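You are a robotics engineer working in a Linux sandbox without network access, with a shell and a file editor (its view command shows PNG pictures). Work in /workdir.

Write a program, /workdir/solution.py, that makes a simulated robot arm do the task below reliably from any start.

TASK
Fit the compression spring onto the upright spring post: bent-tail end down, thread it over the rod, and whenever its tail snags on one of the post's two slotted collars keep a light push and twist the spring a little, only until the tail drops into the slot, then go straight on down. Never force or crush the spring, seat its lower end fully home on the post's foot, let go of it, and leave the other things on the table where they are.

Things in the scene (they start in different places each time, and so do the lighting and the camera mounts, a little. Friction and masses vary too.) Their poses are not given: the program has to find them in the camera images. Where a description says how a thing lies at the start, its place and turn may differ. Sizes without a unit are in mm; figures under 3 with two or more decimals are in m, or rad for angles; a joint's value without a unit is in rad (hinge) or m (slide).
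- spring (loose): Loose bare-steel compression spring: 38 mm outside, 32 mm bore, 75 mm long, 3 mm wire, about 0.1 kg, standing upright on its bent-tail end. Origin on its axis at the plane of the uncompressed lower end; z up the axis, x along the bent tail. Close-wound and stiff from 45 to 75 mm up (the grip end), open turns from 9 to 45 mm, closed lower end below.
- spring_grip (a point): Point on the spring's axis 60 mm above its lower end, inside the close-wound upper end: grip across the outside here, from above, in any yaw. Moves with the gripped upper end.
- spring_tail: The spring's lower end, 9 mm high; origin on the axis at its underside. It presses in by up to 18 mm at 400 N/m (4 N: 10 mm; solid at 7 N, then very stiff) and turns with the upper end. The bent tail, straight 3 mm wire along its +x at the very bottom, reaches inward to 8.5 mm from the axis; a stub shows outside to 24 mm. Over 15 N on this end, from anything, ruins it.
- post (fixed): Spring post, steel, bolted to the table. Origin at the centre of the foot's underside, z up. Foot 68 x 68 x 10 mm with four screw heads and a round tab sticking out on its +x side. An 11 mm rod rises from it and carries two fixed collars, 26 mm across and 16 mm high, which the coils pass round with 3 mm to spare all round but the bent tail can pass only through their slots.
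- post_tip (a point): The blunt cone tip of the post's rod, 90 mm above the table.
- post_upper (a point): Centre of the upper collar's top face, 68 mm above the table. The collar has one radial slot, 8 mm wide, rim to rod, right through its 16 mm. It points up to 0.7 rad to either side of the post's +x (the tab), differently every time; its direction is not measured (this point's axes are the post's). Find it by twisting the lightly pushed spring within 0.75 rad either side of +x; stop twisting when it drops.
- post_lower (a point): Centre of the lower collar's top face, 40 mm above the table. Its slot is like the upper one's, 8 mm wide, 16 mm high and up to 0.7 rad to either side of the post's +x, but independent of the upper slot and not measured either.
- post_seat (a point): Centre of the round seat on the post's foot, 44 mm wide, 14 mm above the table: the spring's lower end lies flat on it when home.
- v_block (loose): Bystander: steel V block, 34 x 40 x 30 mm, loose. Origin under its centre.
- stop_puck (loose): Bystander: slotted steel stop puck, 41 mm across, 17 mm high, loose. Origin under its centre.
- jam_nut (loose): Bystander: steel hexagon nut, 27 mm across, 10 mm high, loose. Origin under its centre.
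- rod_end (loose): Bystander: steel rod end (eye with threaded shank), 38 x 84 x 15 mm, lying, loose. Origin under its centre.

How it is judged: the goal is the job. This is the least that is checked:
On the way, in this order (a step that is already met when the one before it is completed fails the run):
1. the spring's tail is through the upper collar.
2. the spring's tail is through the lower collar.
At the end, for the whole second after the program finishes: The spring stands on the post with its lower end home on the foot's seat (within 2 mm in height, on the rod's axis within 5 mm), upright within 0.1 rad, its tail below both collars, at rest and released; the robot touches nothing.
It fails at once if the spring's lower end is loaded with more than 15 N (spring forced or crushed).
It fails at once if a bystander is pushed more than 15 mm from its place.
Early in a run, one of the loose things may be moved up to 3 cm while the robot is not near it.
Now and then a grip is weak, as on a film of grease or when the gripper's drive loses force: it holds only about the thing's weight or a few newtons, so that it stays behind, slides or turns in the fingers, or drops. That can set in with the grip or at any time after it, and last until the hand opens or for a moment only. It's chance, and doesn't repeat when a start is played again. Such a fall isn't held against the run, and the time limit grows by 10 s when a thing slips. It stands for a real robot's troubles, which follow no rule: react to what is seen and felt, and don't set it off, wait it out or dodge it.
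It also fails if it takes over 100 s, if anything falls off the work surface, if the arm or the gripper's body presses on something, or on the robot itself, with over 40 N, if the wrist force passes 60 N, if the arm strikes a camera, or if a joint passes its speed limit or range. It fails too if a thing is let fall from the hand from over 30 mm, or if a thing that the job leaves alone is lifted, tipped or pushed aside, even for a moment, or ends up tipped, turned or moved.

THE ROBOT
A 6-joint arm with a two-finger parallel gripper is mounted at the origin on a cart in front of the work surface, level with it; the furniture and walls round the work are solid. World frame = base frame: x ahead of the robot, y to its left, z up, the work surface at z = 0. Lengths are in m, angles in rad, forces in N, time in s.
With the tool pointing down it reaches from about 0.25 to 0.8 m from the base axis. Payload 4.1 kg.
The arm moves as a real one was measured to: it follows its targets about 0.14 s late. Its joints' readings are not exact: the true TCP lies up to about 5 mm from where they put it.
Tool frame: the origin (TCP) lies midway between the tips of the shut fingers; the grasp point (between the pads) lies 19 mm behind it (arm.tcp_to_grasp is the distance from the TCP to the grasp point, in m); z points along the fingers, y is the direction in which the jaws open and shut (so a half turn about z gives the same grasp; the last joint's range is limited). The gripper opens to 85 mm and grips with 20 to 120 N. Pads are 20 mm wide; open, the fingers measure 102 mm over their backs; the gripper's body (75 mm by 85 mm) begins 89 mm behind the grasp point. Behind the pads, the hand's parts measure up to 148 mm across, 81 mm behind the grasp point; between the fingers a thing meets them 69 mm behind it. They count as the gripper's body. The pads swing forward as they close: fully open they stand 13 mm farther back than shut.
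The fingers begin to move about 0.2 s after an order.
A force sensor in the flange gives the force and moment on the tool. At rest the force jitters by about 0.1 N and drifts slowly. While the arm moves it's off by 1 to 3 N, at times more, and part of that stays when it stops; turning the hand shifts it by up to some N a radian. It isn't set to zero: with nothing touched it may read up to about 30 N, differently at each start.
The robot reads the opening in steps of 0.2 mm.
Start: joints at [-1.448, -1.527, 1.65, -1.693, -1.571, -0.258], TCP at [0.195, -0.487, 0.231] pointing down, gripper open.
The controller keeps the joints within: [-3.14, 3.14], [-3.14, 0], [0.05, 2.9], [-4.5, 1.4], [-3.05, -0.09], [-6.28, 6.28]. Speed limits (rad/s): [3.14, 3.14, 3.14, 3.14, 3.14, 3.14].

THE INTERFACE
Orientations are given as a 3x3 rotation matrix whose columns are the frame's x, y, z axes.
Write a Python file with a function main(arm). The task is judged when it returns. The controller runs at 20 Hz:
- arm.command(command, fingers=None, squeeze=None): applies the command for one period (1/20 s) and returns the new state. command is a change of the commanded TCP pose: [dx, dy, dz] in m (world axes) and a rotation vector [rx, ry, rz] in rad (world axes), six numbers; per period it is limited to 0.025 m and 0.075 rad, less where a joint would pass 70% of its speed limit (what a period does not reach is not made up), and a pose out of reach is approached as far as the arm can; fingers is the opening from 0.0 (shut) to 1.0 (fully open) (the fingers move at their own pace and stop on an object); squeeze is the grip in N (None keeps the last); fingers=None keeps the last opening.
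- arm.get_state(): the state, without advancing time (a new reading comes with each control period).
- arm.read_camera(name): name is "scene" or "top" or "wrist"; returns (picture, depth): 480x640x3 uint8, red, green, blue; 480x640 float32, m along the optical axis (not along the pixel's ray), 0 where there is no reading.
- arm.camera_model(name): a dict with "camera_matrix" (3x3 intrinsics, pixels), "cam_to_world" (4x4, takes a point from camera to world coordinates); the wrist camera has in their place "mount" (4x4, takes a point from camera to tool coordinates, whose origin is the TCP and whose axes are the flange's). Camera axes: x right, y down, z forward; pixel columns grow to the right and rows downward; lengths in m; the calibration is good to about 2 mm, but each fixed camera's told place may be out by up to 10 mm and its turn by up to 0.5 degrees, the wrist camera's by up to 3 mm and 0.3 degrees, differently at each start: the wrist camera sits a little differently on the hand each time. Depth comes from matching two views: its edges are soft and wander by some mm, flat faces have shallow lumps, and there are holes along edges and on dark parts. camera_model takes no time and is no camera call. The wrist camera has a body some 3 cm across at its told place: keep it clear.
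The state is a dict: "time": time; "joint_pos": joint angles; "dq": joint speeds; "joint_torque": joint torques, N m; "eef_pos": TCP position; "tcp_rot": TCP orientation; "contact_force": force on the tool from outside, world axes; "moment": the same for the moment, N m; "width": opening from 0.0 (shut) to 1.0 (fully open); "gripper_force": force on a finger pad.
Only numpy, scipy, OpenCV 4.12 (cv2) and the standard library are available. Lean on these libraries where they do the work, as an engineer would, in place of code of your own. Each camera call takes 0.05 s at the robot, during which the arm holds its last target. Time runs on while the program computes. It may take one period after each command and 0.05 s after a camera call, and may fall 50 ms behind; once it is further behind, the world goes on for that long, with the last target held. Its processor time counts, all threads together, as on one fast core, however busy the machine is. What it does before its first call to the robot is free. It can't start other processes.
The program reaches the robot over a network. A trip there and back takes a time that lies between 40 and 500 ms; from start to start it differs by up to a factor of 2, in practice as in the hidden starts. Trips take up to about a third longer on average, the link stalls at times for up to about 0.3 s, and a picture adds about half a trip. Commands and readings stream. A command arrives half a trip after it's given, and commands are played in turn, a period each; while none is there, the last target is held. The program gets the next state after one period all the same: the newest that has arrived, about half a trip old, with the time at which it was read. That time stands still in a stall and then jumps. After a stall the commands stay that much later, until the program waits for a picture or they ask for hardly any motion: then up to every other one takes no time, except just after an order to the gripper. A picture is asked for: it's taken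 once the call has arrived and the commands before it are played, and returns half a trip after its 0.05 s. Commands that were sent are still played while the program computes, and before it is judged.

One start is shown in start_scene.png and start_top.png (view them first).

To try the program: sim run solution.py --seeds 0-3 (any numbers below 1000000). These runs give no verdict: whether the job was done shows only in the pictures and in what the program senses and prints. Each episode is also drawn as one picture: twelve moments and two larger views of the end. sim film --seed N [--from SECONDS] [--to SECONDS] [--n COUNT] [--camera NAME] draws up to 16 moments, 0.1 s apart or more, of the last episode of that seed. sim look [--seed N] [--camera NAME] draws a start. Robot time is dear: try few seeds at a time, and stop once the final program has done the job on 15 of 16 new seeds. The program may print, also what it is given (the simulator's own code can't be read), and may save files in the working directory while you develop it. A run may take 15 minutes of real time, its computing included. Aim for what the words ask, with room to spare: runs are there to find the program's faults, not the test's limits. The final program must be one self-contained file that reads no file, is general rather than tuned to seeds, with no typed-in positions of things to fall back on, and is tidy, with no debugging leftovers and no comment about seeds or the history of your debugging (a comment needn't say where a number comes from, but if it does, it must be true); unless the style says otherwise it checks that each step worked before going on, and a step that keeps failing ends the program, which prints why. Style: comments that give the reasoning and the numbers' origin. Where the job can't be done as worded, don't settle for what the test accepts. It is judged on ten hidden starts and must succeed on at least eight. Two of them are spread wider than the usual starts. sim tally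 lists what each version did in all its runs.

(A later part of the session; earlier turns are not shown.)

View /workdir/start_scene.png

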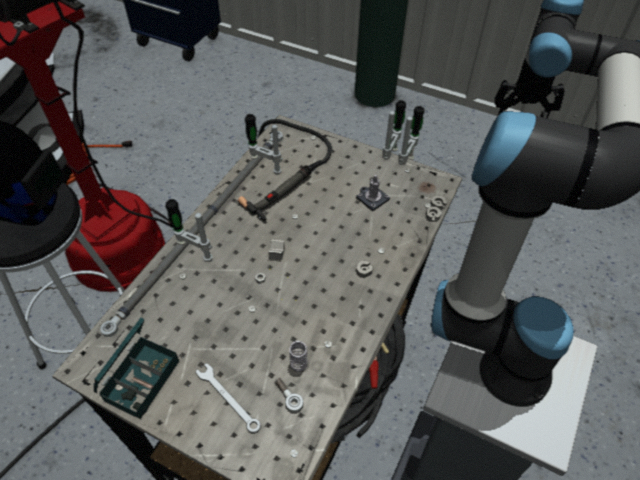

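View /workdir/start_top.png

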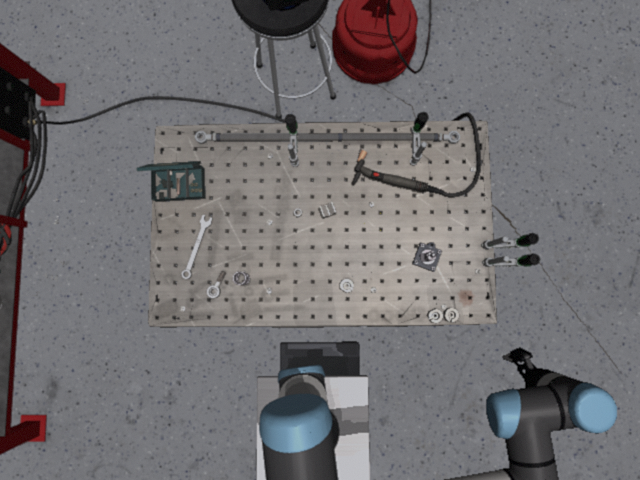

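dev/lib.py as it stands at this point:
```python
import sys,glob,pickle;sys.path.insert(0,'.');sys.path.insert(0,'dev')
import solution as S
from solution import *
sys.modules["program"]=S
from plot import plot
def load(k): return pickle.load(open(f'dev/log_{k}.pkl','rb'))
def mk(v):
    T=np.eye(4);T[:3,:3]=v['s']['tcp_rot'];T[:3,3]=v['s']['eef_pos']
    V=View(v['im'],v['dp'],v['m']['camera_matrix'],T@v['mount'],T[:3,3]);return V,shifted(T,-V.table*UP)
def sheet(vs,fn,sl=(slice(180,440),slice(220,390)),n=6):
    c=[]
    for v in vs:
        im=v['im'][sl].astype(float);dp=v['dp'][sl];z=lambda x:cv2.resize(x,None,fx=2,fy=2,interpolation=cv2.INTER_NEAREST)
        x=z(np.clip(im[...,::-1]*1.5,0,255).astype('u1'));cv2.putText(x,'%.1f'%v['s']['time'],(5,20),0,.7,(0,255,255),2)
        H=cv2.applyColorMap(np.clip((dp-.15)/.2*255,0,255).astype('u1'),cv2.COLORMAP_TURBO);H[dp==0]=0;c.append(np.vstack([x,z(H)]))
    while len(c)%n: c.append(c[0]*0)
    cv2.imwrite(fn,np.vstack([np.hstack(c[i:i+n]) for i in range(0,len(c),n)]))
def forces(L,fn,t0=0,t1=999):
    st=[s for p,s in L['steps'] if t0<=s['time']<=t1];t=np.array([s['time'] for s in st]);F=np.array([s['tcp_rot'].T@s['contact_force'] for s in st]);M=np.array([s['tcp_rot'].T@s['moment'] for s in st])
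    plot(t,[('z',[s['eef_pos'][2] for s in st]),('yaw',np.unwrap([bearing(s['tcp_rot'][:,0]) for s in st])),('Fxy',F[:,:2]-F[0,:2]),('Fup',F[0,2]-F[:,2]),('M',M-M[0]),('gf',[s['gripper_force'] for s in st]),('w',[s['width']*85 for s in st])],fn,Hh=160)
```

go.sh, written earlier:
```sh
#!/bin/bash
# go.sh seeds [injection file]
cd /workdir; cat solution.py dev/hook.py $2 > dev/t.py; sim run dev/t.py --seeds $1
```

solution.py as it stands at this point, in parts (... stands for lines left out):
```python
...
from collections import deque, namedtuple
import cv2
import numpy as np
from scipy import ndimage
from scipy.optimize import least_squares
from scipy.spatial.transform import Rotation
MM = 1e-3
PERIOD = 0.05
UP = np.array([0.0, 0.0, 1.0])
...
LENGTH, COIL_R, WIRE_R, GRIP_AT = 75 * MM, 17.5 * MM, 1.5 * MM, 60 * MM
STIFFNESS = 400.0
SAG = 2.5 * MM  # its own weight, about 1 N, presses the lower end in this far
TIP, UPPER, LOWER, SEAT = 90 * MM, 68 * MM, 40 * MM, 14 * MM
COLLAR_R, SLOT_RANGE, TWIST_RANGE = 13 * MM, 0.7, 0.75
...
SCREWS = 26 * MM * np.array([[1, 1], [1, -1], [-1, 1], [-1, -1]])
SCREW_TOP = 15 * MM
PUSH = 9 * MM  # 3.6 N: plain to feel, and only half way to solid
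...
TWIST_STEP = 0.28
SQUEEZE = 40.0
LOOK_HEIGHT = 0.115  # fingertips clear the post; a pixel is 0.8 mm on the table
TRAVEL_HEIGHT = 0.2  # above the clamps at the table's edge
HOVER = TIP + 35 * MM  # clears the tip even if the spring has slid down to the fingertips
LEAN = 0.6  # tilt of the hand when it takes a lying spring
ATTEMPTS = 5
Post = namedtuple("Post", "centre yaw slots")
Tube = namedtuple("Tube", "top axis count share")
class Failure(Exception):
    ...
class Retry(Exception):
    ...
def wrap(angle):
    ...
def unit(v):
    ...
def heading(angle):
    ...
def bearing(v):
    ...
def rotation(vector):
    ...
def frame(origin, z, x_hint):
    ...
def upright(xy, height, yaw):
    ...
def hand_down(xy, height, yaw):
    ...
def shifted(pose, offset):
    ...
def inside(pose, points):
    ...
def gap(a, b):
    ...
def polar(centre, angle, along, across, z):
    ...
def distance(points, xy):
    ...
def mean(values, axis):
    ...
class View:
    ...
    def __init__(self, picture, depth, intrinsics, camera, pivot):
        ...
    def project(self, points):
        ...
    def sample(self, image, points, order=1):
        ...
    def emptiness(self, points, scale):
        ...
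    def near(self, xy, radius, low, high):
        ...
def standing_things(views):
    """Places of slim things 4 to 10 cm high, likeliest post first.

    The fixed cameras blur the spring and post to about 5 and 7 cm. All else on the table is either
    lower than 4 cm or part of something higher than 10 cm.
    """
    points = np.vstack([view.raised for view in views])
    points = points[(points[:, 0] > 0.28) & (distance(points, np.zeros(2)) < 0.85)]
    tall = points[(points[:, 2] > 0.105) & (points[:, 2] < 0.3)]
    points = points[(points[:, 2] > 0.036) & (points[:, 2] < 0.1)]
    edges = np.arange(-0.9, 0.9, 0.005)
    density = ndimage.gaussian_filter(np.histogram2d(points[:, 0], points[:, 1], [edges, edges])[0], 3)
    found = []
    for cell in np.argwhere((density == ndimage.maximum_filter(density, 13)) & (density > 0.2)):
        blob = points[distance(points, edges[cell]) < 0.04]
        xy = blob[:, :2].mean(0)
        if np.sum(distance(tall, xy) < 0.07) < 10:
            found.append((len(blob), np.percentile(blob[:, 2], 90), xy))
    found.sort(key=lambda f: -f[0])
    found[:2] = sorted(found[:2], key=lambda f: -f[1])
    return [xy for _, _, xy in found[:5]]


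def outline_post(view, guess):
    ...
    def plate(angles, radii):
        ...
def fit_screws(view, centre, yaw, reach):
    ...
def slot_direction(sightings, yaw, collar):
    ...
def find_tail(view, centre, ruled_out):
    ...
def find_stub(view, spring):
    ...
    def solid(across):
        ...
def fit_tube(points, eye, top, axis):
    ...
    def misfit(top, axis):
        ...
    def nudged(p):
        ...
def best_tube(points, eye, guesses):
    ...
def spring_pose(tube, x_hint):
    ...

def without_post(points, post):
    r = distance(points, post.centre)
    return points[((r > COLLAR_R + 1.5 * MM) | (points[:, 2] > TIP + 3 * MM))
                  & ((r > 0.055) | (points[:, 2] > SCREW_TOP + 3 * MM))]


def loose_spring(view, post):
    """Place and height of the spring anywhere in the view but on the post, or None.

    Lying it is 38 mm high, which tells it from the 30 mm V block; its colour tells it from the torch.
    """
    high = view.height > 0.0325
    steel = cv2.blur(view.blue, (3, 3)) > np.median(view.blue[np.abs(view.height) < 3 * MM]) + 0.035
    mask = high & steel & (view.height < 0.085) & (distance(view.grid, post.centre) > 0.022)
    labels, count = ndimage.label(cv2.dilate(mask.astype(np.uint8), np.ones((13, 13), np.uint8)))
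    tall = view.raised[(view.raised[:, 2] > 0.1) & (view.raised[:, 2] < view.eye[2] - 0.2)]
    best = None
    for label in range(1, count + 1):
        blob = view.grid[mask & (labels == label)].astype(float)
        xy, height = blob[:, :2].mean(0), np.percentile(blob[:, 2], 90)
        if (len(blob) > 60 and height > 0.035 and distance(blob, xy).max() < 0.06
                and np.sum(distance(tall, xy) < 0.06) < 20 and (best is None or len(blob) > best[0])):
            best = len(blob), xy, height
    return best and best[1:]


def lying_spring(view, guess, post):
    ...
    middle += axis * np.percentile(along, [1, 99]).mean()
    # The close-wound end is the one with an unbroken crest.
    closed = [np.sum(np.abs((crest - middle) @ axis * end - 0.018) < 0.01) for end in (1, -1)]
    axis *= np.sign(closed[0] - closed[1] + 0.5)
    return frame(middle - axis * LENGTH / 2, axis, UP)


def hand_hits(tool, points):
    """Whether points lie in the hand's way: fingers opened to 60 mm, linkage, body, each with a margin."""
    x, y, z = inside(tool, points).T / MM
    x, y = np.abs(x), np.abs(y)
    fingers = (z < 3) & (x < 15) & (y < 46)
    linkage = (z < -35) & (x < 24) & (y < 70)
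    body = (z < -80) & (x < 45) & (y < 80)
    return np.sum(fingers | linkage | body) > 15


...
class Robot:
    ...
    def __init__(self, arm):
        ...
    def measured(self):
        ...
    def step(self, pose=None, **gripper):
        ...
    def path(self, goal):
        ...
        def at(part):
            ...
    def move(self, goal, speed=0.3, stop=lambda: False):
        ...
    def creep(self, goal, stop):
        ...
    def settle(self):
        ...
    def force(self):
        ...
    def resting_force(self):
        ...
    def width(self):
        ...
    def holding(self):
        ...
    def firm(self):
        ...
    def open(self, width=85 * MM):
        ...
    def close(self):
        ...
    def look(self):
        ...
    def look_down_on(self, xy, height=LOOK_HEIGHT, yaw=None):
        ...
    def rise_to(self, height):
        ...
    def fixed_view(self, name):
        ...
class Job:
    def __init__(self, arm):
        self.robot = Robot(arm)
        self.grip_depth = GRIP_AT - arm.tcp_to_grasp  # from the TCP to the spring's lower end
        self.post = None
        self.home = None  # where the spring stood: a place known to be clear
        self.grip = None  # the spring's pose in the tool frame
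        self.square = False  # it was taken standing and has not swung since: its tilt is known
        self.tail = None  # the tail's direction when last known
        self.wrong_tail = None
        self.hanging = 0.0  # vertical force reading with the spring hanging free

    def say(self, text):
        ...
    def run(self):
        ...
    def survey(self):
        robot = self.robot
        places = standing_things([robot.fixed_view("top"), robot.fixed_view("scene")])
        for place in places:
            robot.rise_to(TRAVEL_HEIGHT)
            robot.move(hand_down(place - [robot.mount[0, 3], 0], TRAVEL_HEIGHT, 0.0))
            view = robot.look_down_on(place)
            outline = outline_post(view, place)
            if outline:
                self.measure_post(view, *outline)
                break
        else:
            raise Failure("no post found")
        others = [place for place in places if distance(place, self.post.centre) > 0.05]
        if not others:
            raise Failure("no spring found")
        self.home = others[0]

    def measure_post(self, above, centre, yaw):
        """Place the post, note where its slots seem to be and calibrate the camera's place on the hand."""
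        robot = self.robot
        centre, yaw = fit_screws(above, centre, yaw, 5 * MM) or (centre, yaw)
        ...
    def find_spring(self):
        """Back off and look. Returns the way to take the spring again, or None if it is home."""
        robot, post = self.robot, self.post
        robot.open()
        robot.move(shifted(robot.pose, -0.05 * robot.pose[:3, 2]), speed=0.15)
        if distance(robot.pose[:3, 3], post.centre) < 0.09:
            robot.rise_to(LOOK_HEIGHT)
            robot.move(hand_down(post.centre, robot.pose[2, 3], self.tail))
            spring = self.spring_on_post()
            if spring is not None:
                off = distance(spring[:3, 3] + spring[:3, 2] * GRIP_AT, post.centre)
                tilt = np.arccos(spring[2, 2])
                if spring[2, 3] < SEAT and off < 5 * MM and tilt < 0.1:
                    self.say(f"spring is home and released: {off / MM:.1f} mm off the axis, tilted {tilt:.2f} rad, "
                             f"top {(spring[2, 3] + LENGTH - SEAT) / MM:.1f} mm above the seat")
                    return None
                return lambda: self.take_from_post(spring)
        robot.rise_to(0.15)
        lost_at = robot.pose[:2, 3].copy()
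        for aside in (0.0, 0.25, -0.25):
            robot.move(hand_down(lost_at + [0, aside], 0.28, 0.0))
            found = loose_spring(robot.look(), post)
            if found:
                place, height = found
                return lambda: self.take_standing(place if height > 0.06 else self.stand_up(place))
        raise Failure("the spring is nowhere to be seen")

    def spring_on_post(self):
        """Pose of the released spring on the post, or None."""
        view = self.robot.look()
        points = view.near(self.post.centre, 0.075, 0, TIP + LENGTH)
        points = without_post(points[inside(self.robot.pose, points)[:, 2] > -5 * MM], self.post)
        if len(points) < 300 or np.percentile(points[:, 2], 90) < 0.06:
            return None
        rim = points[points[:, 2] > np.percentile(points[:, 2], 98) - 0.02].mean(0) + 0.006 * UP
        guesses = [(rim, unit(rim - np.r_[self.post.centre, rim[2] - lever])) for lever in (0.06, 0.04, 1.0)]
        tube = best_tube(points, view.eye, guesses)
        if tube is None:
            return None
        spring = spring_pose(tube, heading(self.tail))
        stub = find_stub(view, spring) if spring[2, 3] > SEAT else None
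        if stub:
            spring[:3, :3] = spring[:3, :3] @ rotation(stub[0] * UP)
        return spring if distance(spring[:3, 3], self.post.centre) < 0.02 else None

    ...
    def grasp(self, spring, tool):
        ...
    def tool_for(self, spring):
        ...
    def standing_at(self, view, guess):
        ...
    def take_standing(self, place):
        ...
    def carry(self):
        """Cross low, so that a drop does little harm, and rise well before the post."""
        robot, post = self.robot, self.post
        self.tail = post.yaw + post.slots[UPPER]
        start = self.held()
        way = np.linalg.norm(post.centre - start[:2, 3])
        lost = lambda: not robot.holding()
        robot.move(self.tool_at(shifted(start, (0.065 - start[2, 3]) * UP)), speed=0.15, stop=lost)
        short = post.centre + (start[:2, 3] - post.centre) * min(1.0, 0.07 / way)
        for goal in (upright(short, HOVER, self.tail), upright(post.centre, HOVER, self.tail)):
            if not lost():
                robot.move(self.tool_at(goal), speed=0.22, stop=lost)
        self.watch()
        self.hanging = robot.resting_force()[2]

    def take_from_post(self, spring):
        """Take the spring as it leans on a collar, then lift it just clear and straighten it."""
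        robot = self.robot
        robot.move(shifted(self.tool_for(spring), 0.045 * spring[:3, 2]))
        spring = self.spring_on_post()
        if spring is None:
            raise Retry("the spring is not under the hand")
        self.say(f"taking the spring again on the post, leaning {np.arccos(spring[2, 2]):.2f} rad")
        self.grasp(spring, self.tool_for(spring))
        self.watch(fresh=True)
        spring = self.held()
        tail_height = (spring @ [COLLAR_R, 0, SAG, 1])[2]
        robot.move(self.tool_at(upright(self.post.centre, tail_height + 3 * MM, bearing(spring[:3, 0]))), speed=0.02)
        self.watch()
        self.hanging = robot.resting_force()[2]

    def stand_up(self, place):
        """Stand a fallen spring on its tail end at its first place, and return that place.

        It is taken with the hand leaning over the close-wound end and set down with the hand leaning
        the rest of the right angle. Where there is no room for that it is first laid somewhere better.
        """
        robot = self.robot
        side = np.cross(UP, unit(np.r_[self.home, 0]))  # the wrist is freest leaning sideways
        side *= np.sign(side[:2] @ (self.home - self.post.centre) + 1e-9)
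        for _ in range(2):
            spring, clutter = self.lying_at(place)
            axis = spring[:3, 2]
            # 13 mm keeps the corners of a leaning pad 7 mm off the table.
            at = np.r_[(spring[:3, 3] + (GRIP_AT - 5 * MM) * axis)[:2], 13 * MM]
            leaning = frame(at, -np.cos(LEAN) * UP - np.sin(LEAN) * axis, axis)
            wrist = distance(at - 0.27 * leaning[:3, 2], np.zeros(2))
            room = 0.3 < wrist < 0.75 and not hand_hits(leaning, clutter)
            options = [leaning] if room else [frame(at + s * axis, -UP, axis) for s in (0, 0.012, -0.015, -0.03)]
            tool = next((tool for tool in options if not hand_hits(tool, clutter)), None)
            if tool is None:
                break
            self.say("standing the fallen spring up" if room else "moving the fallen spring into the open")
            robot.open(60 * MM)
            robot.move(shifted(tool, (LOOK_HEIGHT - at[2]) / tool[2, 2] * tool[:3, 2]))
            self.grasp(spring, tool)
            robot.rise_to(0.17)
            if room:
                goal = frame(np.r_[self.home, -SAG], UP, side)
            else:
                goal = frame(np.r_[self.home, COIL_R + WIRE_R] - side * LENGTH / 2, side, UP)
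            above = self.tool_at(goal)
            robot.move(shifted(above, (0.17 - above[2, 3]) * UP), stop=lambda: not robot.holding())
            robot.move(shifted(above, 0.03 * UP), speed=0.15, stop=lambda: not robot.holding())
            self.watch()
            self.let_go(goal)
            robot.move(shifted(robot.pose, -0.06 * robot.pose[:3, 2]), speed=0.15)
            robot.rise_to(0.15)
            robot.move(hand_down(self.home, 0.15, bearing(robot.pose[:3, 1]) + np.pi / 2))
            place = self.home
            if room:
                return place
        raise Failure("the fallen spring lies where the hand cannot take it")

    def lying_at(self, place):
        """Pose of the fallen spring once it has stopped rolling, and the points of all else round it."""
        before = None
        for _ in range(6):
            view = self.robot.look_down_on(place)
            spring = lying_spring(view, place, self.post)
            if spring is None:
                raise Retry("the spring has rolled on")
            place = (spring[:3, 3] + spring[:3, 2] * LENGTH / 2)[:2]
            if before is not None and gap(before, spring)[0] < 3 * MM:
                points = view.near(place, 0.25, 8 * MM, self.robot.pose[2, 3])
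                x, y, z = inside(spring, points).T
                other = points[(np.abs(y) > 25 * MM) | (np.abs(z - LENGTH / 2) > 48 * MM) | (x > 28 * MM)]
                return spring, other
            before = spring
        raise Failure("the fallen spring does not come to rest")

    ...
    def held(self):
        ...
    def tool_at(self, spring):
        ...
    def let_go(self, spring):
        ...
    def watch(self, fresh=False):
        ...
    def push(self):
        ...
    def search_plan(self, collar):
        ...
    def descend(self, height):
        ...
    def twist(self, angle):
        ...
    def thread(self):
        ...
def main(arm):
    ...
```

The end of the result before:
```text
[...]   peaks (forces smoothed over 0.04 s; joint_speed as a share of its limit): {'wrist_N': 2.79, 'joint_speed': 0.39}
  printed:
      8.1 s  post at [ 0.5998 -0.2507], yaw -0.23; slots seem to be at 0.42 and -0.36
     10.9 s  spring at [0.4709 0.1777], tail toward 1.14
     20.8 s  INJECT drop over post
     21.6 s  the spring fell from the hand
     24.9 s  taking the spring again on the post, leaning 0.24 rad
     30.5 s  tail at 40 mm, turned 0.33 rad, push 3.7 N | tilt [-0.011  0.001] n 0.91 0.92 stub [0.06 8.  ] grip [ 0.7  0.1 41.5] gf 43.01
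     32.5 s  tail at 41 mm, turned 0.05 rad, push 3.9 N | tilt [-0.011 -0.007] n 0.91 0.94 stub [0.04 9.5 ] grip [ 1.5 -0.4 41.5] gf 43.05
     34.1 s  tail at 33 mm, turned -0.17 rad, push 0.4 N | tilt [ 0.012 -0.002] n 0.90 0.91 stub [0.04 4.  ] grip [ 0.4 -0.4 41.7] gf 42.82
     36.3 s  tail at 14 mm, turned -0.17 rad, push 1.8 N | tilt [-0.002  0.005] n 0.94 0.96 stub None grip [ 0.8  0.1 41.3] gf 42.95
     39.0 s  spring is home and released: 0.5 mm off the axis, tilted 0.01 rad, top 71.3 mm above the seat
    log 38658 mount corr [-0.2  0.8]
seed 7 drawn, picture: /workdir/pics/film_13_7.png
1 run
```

```bash
cd /workdir; cat > dev/v13.py <<'E'
from lib import *
L=load(sys.argv[1]);vs=[v for v in L['views'] if v['s']['time']>float(sys.argv[2])][:8];c=[]
for v in vs:
    V,T=mk(v);post=Post(*v['post']);f=loose_spring(V,post);print(round(v['s']['time'],1),f)
    if f:
        sp=lying_spring(V,f[0],post)
        if sp is not None: print('    ',sp[:3,3].round(4),sp[:3,2].round(3))
    H=cv2.applyColorMap(np.clip(np.nan_to_num(V.height)/.05*255,0,255).astype('u1'),cv2.COLORMAP_TURBO)
    c.append(np.vstack([v['im'][:330,100:540,::-1],H[:330,100:540]]))
while len(c)<8:c.append(c[0]*0)
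cv2.imwrite('dev/o.png',np.vstack([np.hstack(c[:4]),np.hstack(c[4:])]))
E
python3 dev/v13.py 37096 18.5
```

View /workdir/dev/o.png

```text
20.6 (array([ 0.49467512, -0.02442085]), np.float64(0.03840223141014576))
     [ 0.5538 -0.0257  0.019 ] [-0.999  0.033  0.   ]
22.1 (array([ 0.47604227, -0.50253609]), np.float64(0.04608373790979385))
     [ 0.5348 -0.5007  0.019 ] [-1.    -0.028  0.   ]
24.8 None
25.7 None
26.5 None
27.2 None
27.8 None
28.4 None
```

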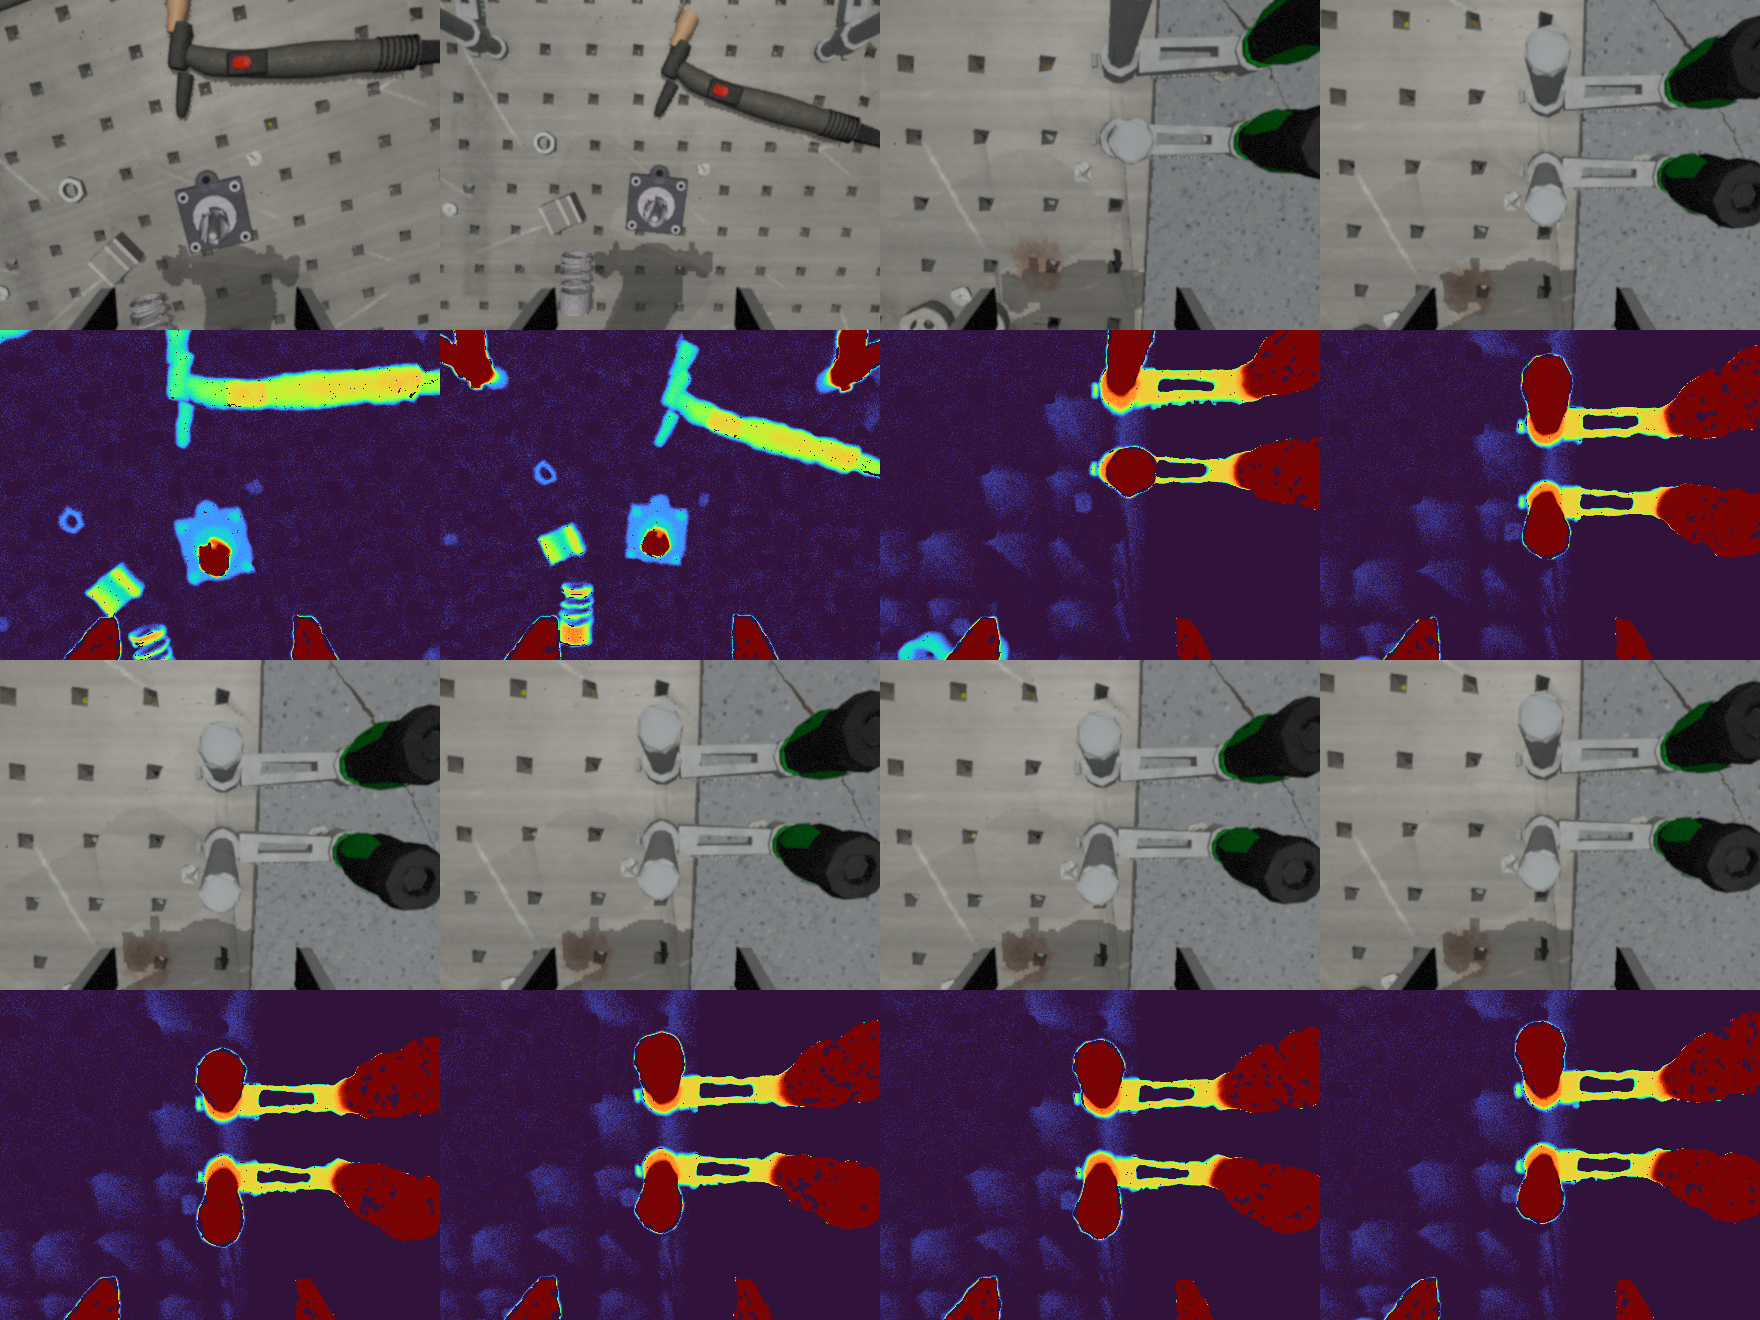

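```bash
cd /workdir; python3 - <<'E'
s=open('solution.py').read()
def rep(a,b):
    global s
    assert s.count(a)==1,a
    s=s.replace(a,b)
a=s.index('def loose_spring');b=s.index('def hand_hits')
s=s[:a]+'''def lying_spring(view, centre, reach, cell, turns):
    """Pose (x up, the tail being unseen) of a spring lying within `reach` of `centre`, or None.

    Its relief is matched against the height map, `cell` fine, in `turns` directions.
    """
    half = round(0.05 / cell)
    size = round(reach / cell) + half
    gx, gy = np.mgrid[-size:size + 1, -size:size + 1] * cell
    relief = np.nan_to_num(view.sample(view.height, polar(centre, 0, gx, gy, 0.028), order=0))
    relief = cv2.medianBlur(np.where(relief < 0.06, np.maximum(relief, 0), 0).astype(np.float32), 3)
    tx, ty = np.mgrid[-half:half + 1, -half:half + 1] * cell
    radius = COIL_R + WIRE_R
    best = 0.0, None, None
    for angle in np.arange(turns) * 2 * np.pi / turns:
        along, across = tx * np.cos(angle) + ty * np.sin(angle) + LENGTH / 2, ty * np.cos(angle) - tx * np.sin(angle)
        # Seen through, the open turns average two thirds of their height.
        filled = np.interp(along / MM, [-2, 2, 7, 11, 42, 47, 73, 77], [0, 0.9, 0.9, 0.65, 0.65, 1, 1, 0])
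        template = filled * (np.abs(across) < radius) * (radius + np.sqrt(np.maximum(radius ** 2 - across ** 2, 0)))
        around = (np.abs(across) < radius + 8 * MM) & (np.abs(along - LENGTH / 2) < LENGTH / 2 + 8 * MM)
        error = cv2.matchTemplate(relief, template.astype(np.float32), cv2.TM_SQDIFF, mask=around.astype(np.float32))
        score = 1 - error.min() / np.sum(template ** 2)
        if score > best[0]:
            best = score, heading(angle), (np.array(np.unravel_index(error.argmin(), error.shape)) + half - size) * cell
    score, axis, offset = best
    print('SCORE', score)
    return frame(np.r_[centre + offset, radius] - axis * LENGTH / 2, axis, UP) if score > 0.8 else None


def middle(spring):
    return (spring[:3, 3] + spring[:3, 2] * LENGTH / 2)[:2]


'''+s[b:]
rep('''    """Places of slim things 4 to 10 cm high, likeliest post first.
''','''    """Places of slim things 4 to 10 cm high, likeliest post first, and points of the higher clutter.
''')
rep('''        if np.sum(distance(tall, xy) < 0.07) < 10:
''','''        if clear_of(tall, xy):
''')
rep("    return [xy for _, _, xy in found[:5]]\n","    return [xy for _, _, xy in found[:5]], tall\n\n\ndef clear_of(clutter, xy):\n    return np.sum(distance(clutter, xy) < 0.07) < 10\n")
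rep("places = standing_things(","places, self.tall = standing_things(")
rep("        self.post = None\n","        self.post = None\n        self.tall = None  # points of the clamps and other high clutter\n")
a=s.index('        robot.rise_to(0.15)\n        lost_at');b=s.index('    def spring_on_post')
s=s[:a]+'''        robot.rise_to(TRAVEL_HEIGHT)
        lost_at = robot.pose[:2, 3].copy()
        for aside in ((0, 0), (-0.12, 0), (0, 0.25), (0, -0.25)):
            spot = lost_at + aside
            spot *= max(1.0, 0.42 / np.linalg.norm(spot))  # keeps the hand within reach
            view = robot.look_down_on(spot, height=0.26, yaw=0.0)
            lying = lying_spring(view, spot, 0.3, 3 * MM, 24)
            if lying is not None and clear_of(self.tall, middle(lying)):
                return lambda: self.take_standing(self.stand_up(middle(lying)))
            rim = without_post(view.near(spot, 0.3, 0.062, 0.08), post)
            for point in rim[::40]:
                ring = rim[distance(rim, point) < 0.045]
                place = ring[:, :2].mean(0)
                if len(ring) > 60 and distance(place, post.centre) > 0.04 and clear_of(self.tall, place):
                    return lambda: self.take_standing(place)
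        raise Failure("the spring is nowhere to be seen")

'''+s[b:]
rep("spring = lying_spring(view, place, self.post)","spring = lying_spring(view, place, 0.05, 1.5 * MM, 120)")
rep("            place = (spring[:3, 3] + spring[:3, 2] * LENGTH / 2)[:2]\n","            place = middle(spring)\n")
rep("gap(before, spring)[0] < 3 * MM","distance(middle(before), place) < 3 * MM")
open('solution.py','w').write(s)
E
cat > dev/v14.py <<'E'
from lib import *
import time
for k in sys.argv[1:]:
  L=load(k)
  for v in [v for v in L['views'] if v['n']=='wrist' and v['s']['width']>.9]:
    V,T=mk(v);t=time.process_time();sp=lying_spring(V,V.eye[:2],.3,3*MM,24);t1=time.process_time();print(round(v['s']['time'],1),t1-t,None if sp is None else (middle(sp),sp[:3,2]))
    if sp is not None: sp=lying_spring(V,middle(sp),.05,1.5*MM,120);print('   ',time.process_time()-t1,middle(sp),sp[:3,2])
E
python3 dev/v14.py 37096 36495 | paste - - | cut -c1-200
```

```text
SCORE 0.5784396717900742	4.0 0.2597920629999999 None
SCORE 0.7380022279826786	5.8 0.2607152370000003 None
SCORE 0.7673167613997269	8.3 0.26419299900000004 None
SCORE 0.6431297898468116	10.1 0.25013659200000005 None
SCORE 0.6485511342387877	10.9 0.25417829999999997 None
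SCORE 0.6266344170419152	13.3 0.2647154819999997 None
SCORE 0.8115651446363634	20.6 0.254860544 (array([ 0.51276896, -0.02549423]), array([-1.0000000e+00,  1.2246468e-16,  0.0000000e+00]))
SCORE 0.822834376398305	    0.6000958900000004 [ 0.51276896 -0.02549423] [-0.9945219   0.10452846  0.        ]
SCORE 0.8070321774929715	22.1 0.24537364299999975 (array([ 0.513642  , -0.02487269]), array([-1.0000000e+00,  1.2246468e-16,  0.0000000e+00]))
SCORE 0.8095668390001656	    0.5897776659999998 [ 0.513642   -0.02637269] [-0.9945219   0.10452846  0.        ]
SCORE 0.5116622713458275	24.8 0.25598900700000016 None
SCORE 0.41817793289700833	25.7 0.2601515369999996 None
SCORE 0.4047826744218219	26.5 0.25399863300000014 None
SCORE 0.42996761175885834	27.2 0.2564128349999999 None
SCORE 0.4067231850583588	27.8 0.2535335500000002 None
SCORE 0.40170085364875296	28.4 0.27011576299999973 None
SCORE 0.633793930507849	4.0 0.27444473899999977 None
SCORE 0.7321693127605691	5.9 0.27225567499999936 None
SCORE 0.713979517197	8.5 0.27433217100000107 None
SCORE 0.6652930657507583	10.2 0.2738960069999994 None
SCORE 0.675361273825196	11.3 0.26668750600000024 None
SCORE 0.36885435355846496	13.2 0.21487859399999998 None
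SCORE 0.5778161070181582	21.4 0.2131792000000008 None
SCORE 0.5805083224679308	23.3 0.2220990710000006 None
SCORE 0.5935643931485932	25.4 0.21216515099999889 None
SCORE 0.558467328070801	26.8 0.21386976199999985 None
SCORE 0.5945911388094245	44.8 0.21525177100000015 None
```

```bash
cd /workdir; cat > dev/v15.py <<'E'
from lib import *
L=load(37096);c=[]
for v in [v for v in L['views'] if 20<v['s']['time']<23]:
    V,T=mk(v);gx,gy=np.mgrid[-60:60,-40:40]*MM
    r=np.nan_to_num(V.sample(V.height,polar((.513,-.0255),np.pi-.05,gx,gy,.028),0))
    print((r[::3,36:44].mean(1)*1e3).round().astype(int));print((r[75:92,::2].mean(0)*1e3).round().astype(int));print((r[35:60,::2].mean(0)*1e3).round().astype(int))
    im=np.dstack([V.sample(v['im'][...,k].astype('f4'),polar((.513,-.0255),np.pi-.05,gx,gy,.028)) for k in(2,1,0)]).astype('u1')
    c+=[im,cv2.applyColorMap(np.clip(r/.045*255,0,255).astype('u1'),cv2.COLORMAP_TURBO)]
cv2.imwrite('dev/o.png',cv2.resize(np.hstack(c),None,fx=4,fy=4,interpolation=cv2.INTER_NEAREST))
E
python3 dev/v15.py
```

View /workdir/dev/o.png

```text
[-1  0  0  0  1  4  5  3 11 36 29 28  7  3  5 23 12  2  2 17 28 13  5 10
 32 38 38 38 37 37 37 37 30 12  1  0  0  0  0  0]
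[ 0  0  0  1  0  0  0  0  0  1  9 23 33 36 37 38 36 38 36 38 37 37 36 35
 34 29 31 29 26 18  6  0  0  0  0 -1 -2 -3 -3 -2]
[67 48 19  3  4  0  0  0  0  0  2  6 13 12 12 11 10 11 10  9 11  9 10 11
 10 10 10 10 11 12  8  2  0  0 -1 -1 -1 -1 -1 -1]
[ 0  0  0  0  1  2  5  3 10 34  8 29 10  3  5 20  9  4  5 22 28 15  6  6
 14 37 37 37 37 37 37 36 13  3  0  1  1  0  0  0]
[313 313 312 310 309 307 304 301 240  49   4  24  29  34  35  36  34  36
  37  37  37  37  37  36  35  29  31  29  24  19   8   2   0   0  -1  -5
  -2  -3  -5   0]
[ 0  0  0  0  0  0  0  1  0  0  0  0  4  7 11 11 11 10 10 10 11 11 11 11
 11 10 10 10 10 12 11  3  1 -1 -1 -2 -2 -1 -1  0]
```

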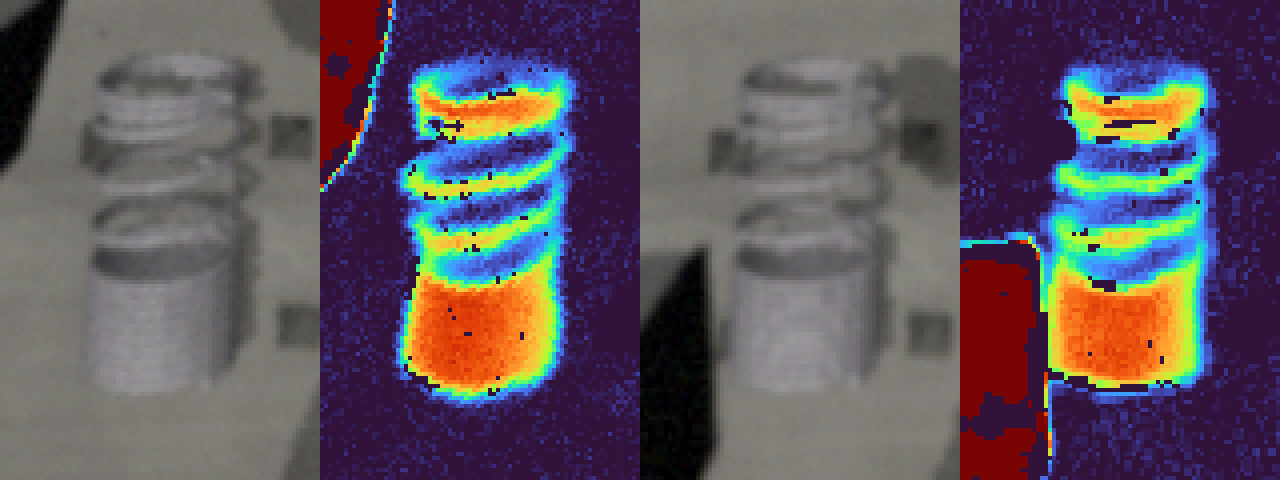

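```bash
cd /workdir; python3 - <<'E'
s=open('solution.py').read()
def rep(a,b):
    global s
    assert s.count(a)==1,a
    s=s.replace(a,b)
rep("    relief = cv2.medianBlur(np.where(relief < 0.06, np.maximum(relief, 0), 0).astype(np.float32), 3)\n",
"    smooth = lambda image: cv2.GaussianBlur(image.astype(np.float32), (0, 0), 3.5 * MM / cell)  # over a turn\n    relief = smooth(np.where(relief < 0.1, np.maximum(relief, 0), 0))  # higher than that is the hand\n")
rep("average two thirds of","average a third of")
rep("[0, 0.9, 0.9, 0.65, 0.65, 1, 1, 0]","[0, 0.8, 0.8, 0.35, 0.35, 1, 1, 0]")
rep("template = filled * (np.abs(across) < radius) * (radius + np.sqrt(np.maximum(radius ** 2 - across ** 2, 0)))",
"crest = radius + np.sqrt(np.maximum(radius ** 2 - across ** 2, 0))\n        template = smooth(filled * (np.abs(across) < radius) * crest)")
rep("template.astype(np.float32), cv2.TM_SQDIFF","template, cv2.TM_SQDIFF")
open('solution.py','w').write(s)
E
python3 dev/v14.py 37096 36495 39144 38928| paste - - | cut -c1-160
```

```text
SCORE 0.68628025	4.0 0.26256420800000013 None
SCORE 0.71032643	5.8 0.26421033100000013 None
SCORE 0.7513777	8.3 0.2441254879999999 None
SCORE 0.7051288	10.1 0.23965603799999968 None
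SCORE 0.68923104	10.9 0.2548722999999997 None
SCORE 0.685801	13.3 0.2595300140000001 None
SCORE 0.9462822	20.6 0.2601957500000003 (array([ 0.51276896, -0.02549423]), array([-1.0000000e+00,  1.2246468e-16,  0.0000000e+00]))
SCORE 0.96239346	    0.6072471300000002 [ 0.51276896 -0.02549423] [-0.9945219   0.10452846  0.        ]
SCORE 0.9288894	22.1 0.2580167040000001 (array([ 0.513642  , -0.02487269]), array([-1.0000000e+00,  1.2246468e-16,  0.0000000e+00]))
SCORE 0.9519968	    0.6211489740000005 [ 0.513642   -0.02637269] [-0.9945219   0.10452846  0.        ]
SCORE 0.74498105	24.8 0.2594974490000004 None
SCORE 0.6370436	25.7 0.25780747000000037 None
SCORE 0.6639905	26.5 0.2629951090000002 None
SCORE 0.6564187	27.2 0.25179212200000034 None
SCORE 0.641638	27.8 0.2510303390000006 None
SCORE 0.6452435	28.4 0.2644916869999996 None
SCORE 0.6788266	4.0 0.2516375289999999 None
SCORE 0.7547141	5.9 0.2544993790000003 None
SCORE 0.7482422	8.5 0.2627522449999997 None
SCORE 0.5270363	10.2 0.25668609600000103 None
SCORE 0.7450038	11.3 0.2598105440000005 None
SCORE 0.3695714	13.2 0.2545059149999993 None
SCORE 0.6805885	21.4 0.2543909160000002 None
SCORE 0.68106747	23.3 0.2607180489999994 None
SCORE 0.49634612	25.4 0.2613561880000006 None
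SCORE 0.53655213	26.8 0.26878903600000115 None
SCORE 0.6900151	44.8 0.26352758200000004 None
SCORE 0.7341196	3.4 0.2862830030000012 None
SCORE 0.7732781	5.6 0.2536226589999995 None
SCORE 0.7547672	8.2 0.25928507899999964 None
SCORE 0.7139332	10.8 0.2660672050000006 None
SCORE 0.6999091	11.7 0.2689026429999988 None
SCORE 0.693787	14.6 0.2623735829999987 None
SCORE 0.76150215	35.9 0.2667014949999995 None
SCORE 0.75543267	49.2 0.2724336859999994 None
SCORE 0.71617204	3.1 0.22979813999999976 None
SCORE 0.75741774	5.2 0.2779348939999995 None
SCORE 0.76762116	7.7 0.2576201309999995 None
SCORE 0.5601716	9.9 0.25968472799999986 None
SCORE 0.56418115	10.9 0.23425958199999997 None
SCORE 0.78009117	12.2 0.22170389500000098 None
SCORE 0.72647494	32.0 0.2575492879999999 None
```

```bash
cd /workdir; python3 - <<'E'
s=open('solution.py').read()
def rep(a,b):
    global s
    assert s.count(a)==1,a
    s=s.replace(a,b)
rep("    print('SCORE', score)\n    return frame(np.r_[centre + offset, radius] - axis * LENGTH / 2, axis, UP) if score > 0.8 else None\n",
"    if score < 0.85:  # the spring scores over 0.9, the other things under 0.8\n        return None\n    return frame(np.r_[centre + offset, radius] - axis * LENGTH / 2, axis, UP)\n")
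rep('''            self.watch()
            self.let_go(goal)
''','''            if room:
                self.watch()
            self.let_go(frame(goal[:3, 3], goal[:3, 2], self.held()[:3, 0]))
''')
open('solution.py','w').write(s)
E
dev/go.sh 6,8,9 dev/i_carry.py
```

```text
seed 6: ran (95.77 s, 0.65 s of it while the program computed)
  peaks (forces smoothed over 0.04 s; joint_speed as a share of its limit): {'wrist_N': 9.15, 'joint_speed': 0.45}
  printed:
      8.3 s  post at [ 0.611  -0.1241], yaw -0.11; slots seem to be at -0.22 and 0.46
     10.9 s  spring at [0.5733 0.1329], tail toward -0.76
     17.6 s  INJECT drop in carry
     18.1 s  the spring fell from the hand
     24.5 s  moving the fallen spring into the open
     50.0 s  standing the fallen spring up
     61.7 s  the spring has moved in the fingers | tilt [-0.02   0.148] n 0.84 0.88 stub None grip [-41.4   1.   35.5] gf 47.28
     67.6 s  spring at [0.5729 0.1313], tail toward -1.88
     79.3 s  tail at 62 mm, turned -0.22 rad, push 1.1 N | tilt [ 0.002 -0.018] n 0.88 0.91 stub [0. 2.] grip [-0.2  0.1 41. ] gf 42.75
     81.7 s  tail at 41 mm, turned -0.22 rad, push 3.9 N | tilt [ 0.   -0.02] n 0.89 0.91 stub [0.02 9.  ] grip [ 0.1  0.2 40.8] gf 43.01
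     85.7 s  tail at 40 mm, turned 0.06 rad, push 3.7 N | tilt [-0.004 -0.021] n 0.90 0.91 stub [0.02 8.  ] grip [-0.   0.2 41.2] gf 43.07
     89.3 s  tail at 33 mm, turned 0.23 rad, push 0.7 N | tilt [ 0.008 -0.021] n 0.90 0.92 stub [0.02 2.  ] grip [-0.2  0.2 41. ] gf 42.77
     90.9 s  the spring has moved in the fingers | tilt [-0.005 -0.034] n 0.94 0.96 stub None grip [ 0.6 -1.8 40.6] gf 42.94
     91.3 s  tail at 16 mm, turned 0.23 rad, push 2.7 N | tilt [-0.005 -0.034] n 0.94 0.96 stub None grip [ 0.6 -1.8 40.6] gf 42.94
     94.2 s  spring is home and released: 1.5 mm off the axis, tilted 0.02 rad, top 71.5 mm above the seat
    log 37096 mount corr [ 0.1 -0.7]
seed 8: ran (53.29 s, 0.11 s of it while the program computed)
  peaks (forces smoothed over 0.04 s; joint_speed as a share of its limit): {'wrist_N': 1.52, 'joint_speed': 0.38}
  printed:
      8.3 s  post at [ 0.6184 -0.0883], yaw 0.22; slots seem to be at -0.20 and -0.28
     10.8 s  spring at [0.5457 0.165 ], tail toward -2.84
     19.6 s  the grip is weak; taking the spring again
     26.2 s  INJECT drop in carry
     26.6 s  the spring fell from the hand
     31.9 s  spring at [0.5619 0.0658], tail toward 1.48
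     44.6 s  tail at 59 mm, turned -0.20 rad, push -0.1 N | tilt [0.01 0.  ] n 0.89 0.91 stub [0.  1.5] grip [ 0.2  0.2 41.6] gf 42.82
     47.0 s  tail at 32 mm, turned -0.20 rad, push 0.2 N | tilt [ 0.007 -0.002] n 0.90 0.92 stub [0.02 2.  ] grip [ 0.3  0.2 41.6] gf 42.82
     49.1 s  tail at 13 mm, turned -0.20 rad, push 1.6 N | tilt [-0.001  0.007] n 0.94 0.96 stub None grip [ 0.5  0.3 41.4] gf 42.91
     51.7 s  spring is home and released: 0.7 mm off the axis, tilted 0.02 rad, top 71.8 mm above the seat
    log 36373 mount corr [0.3 0.9]
seed 9: ran (64.77 s, 0.13 s of it while the program computed)
  peaks (forces smoothed over 0.04 s; joint_speed as a share of its limit): {'wrist_N': 2.91, 'joint_speed': 0.48}
  printed:
      7.3 s  post at [ 0.4942 -0.2034], yaw 0.21; slots seem to be at 0.64 and -0.58
     10.6 s  spring at [0.504  0.2261], tail toward -2.02
     20.0 s  the grip is weak; taking the spring again
     26.0 s  the grip is weak; taking the spring again
     31.8 s  INJECT drop in carry
     32.1 s  the spring fell from the hand
     36.9 s  spring at [0.5073 0.1141], tail toward -0.86
     49.0 s  tail at 60 mm, turned 0.64 rad, push -0.4 N | tilt [ 0.002 -0.012] n 0.88 0.90 stub [0.06 2.5 ] grip [ 0.2 -0.  41.3] gf 42.86
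     51.3 s  tail at 38 mm, turned 0.64 rad, push 2.4 N | tilt [-0.001 -0.014] n 0.89 0.91 stub [0.06 6.  ] grip [ 0.2  0.1 40.9] gf 43.15
     53.3 s  tail at 38 mm, turned 0.36 rad, push 2.7 N | tilt [-0.006 -0.009] n 0.91 0.93 stub [0.04 7.5 ] grip [ 0.3  0.1 41.2] gf 43.15
     55.2 s  tail at 39 mm, turned 0.08 rad, push 3.0 N | tilt [-0.006 -0.006] n 0.90 0.92 stub [0.02 9.  ] grip [ 0.3  0.2 41.2] gf 43.17
     57.1 s  tail at 38 mm, turned -0.20 rad, push 2.4 N | tilt [-0.005 -0.002] n 0.91 0.94 stub [0.04 8.  ] grip [ 0.4  0.1 41.2] gf 43.16
     58.9 s  tail at 32 mm, turned -0.46 rad, push 0.2 N | tilt [-0.006 -0.011] n 0.91 0.92 stub [0.04 2.  ] grip [ 0.2  0.1 41.3] gf 42.85
     60.9 s  tail at 13 mm, turned -0.46 rad, push 1.5 N | tilt [-0.011 -0.007] n 0.95 0.97 stub None grip [ 0.3  0.  41. ] gf 42.96
     63.2 s  spring is home and released: 0.6 mm off the axis, tilted 0.03 rad, top 71.5 mm above the seat
    log 36508 mount corr [-0.5 -1.2]
seed 6 drawn, picture: /workdir/pics/film_16_6.png
seed 8 drawn, picture: /workdir/pics/film_16_8.png
seed 9 drawn, picture: /workdir/pics/film_16_9.png
3 run
```

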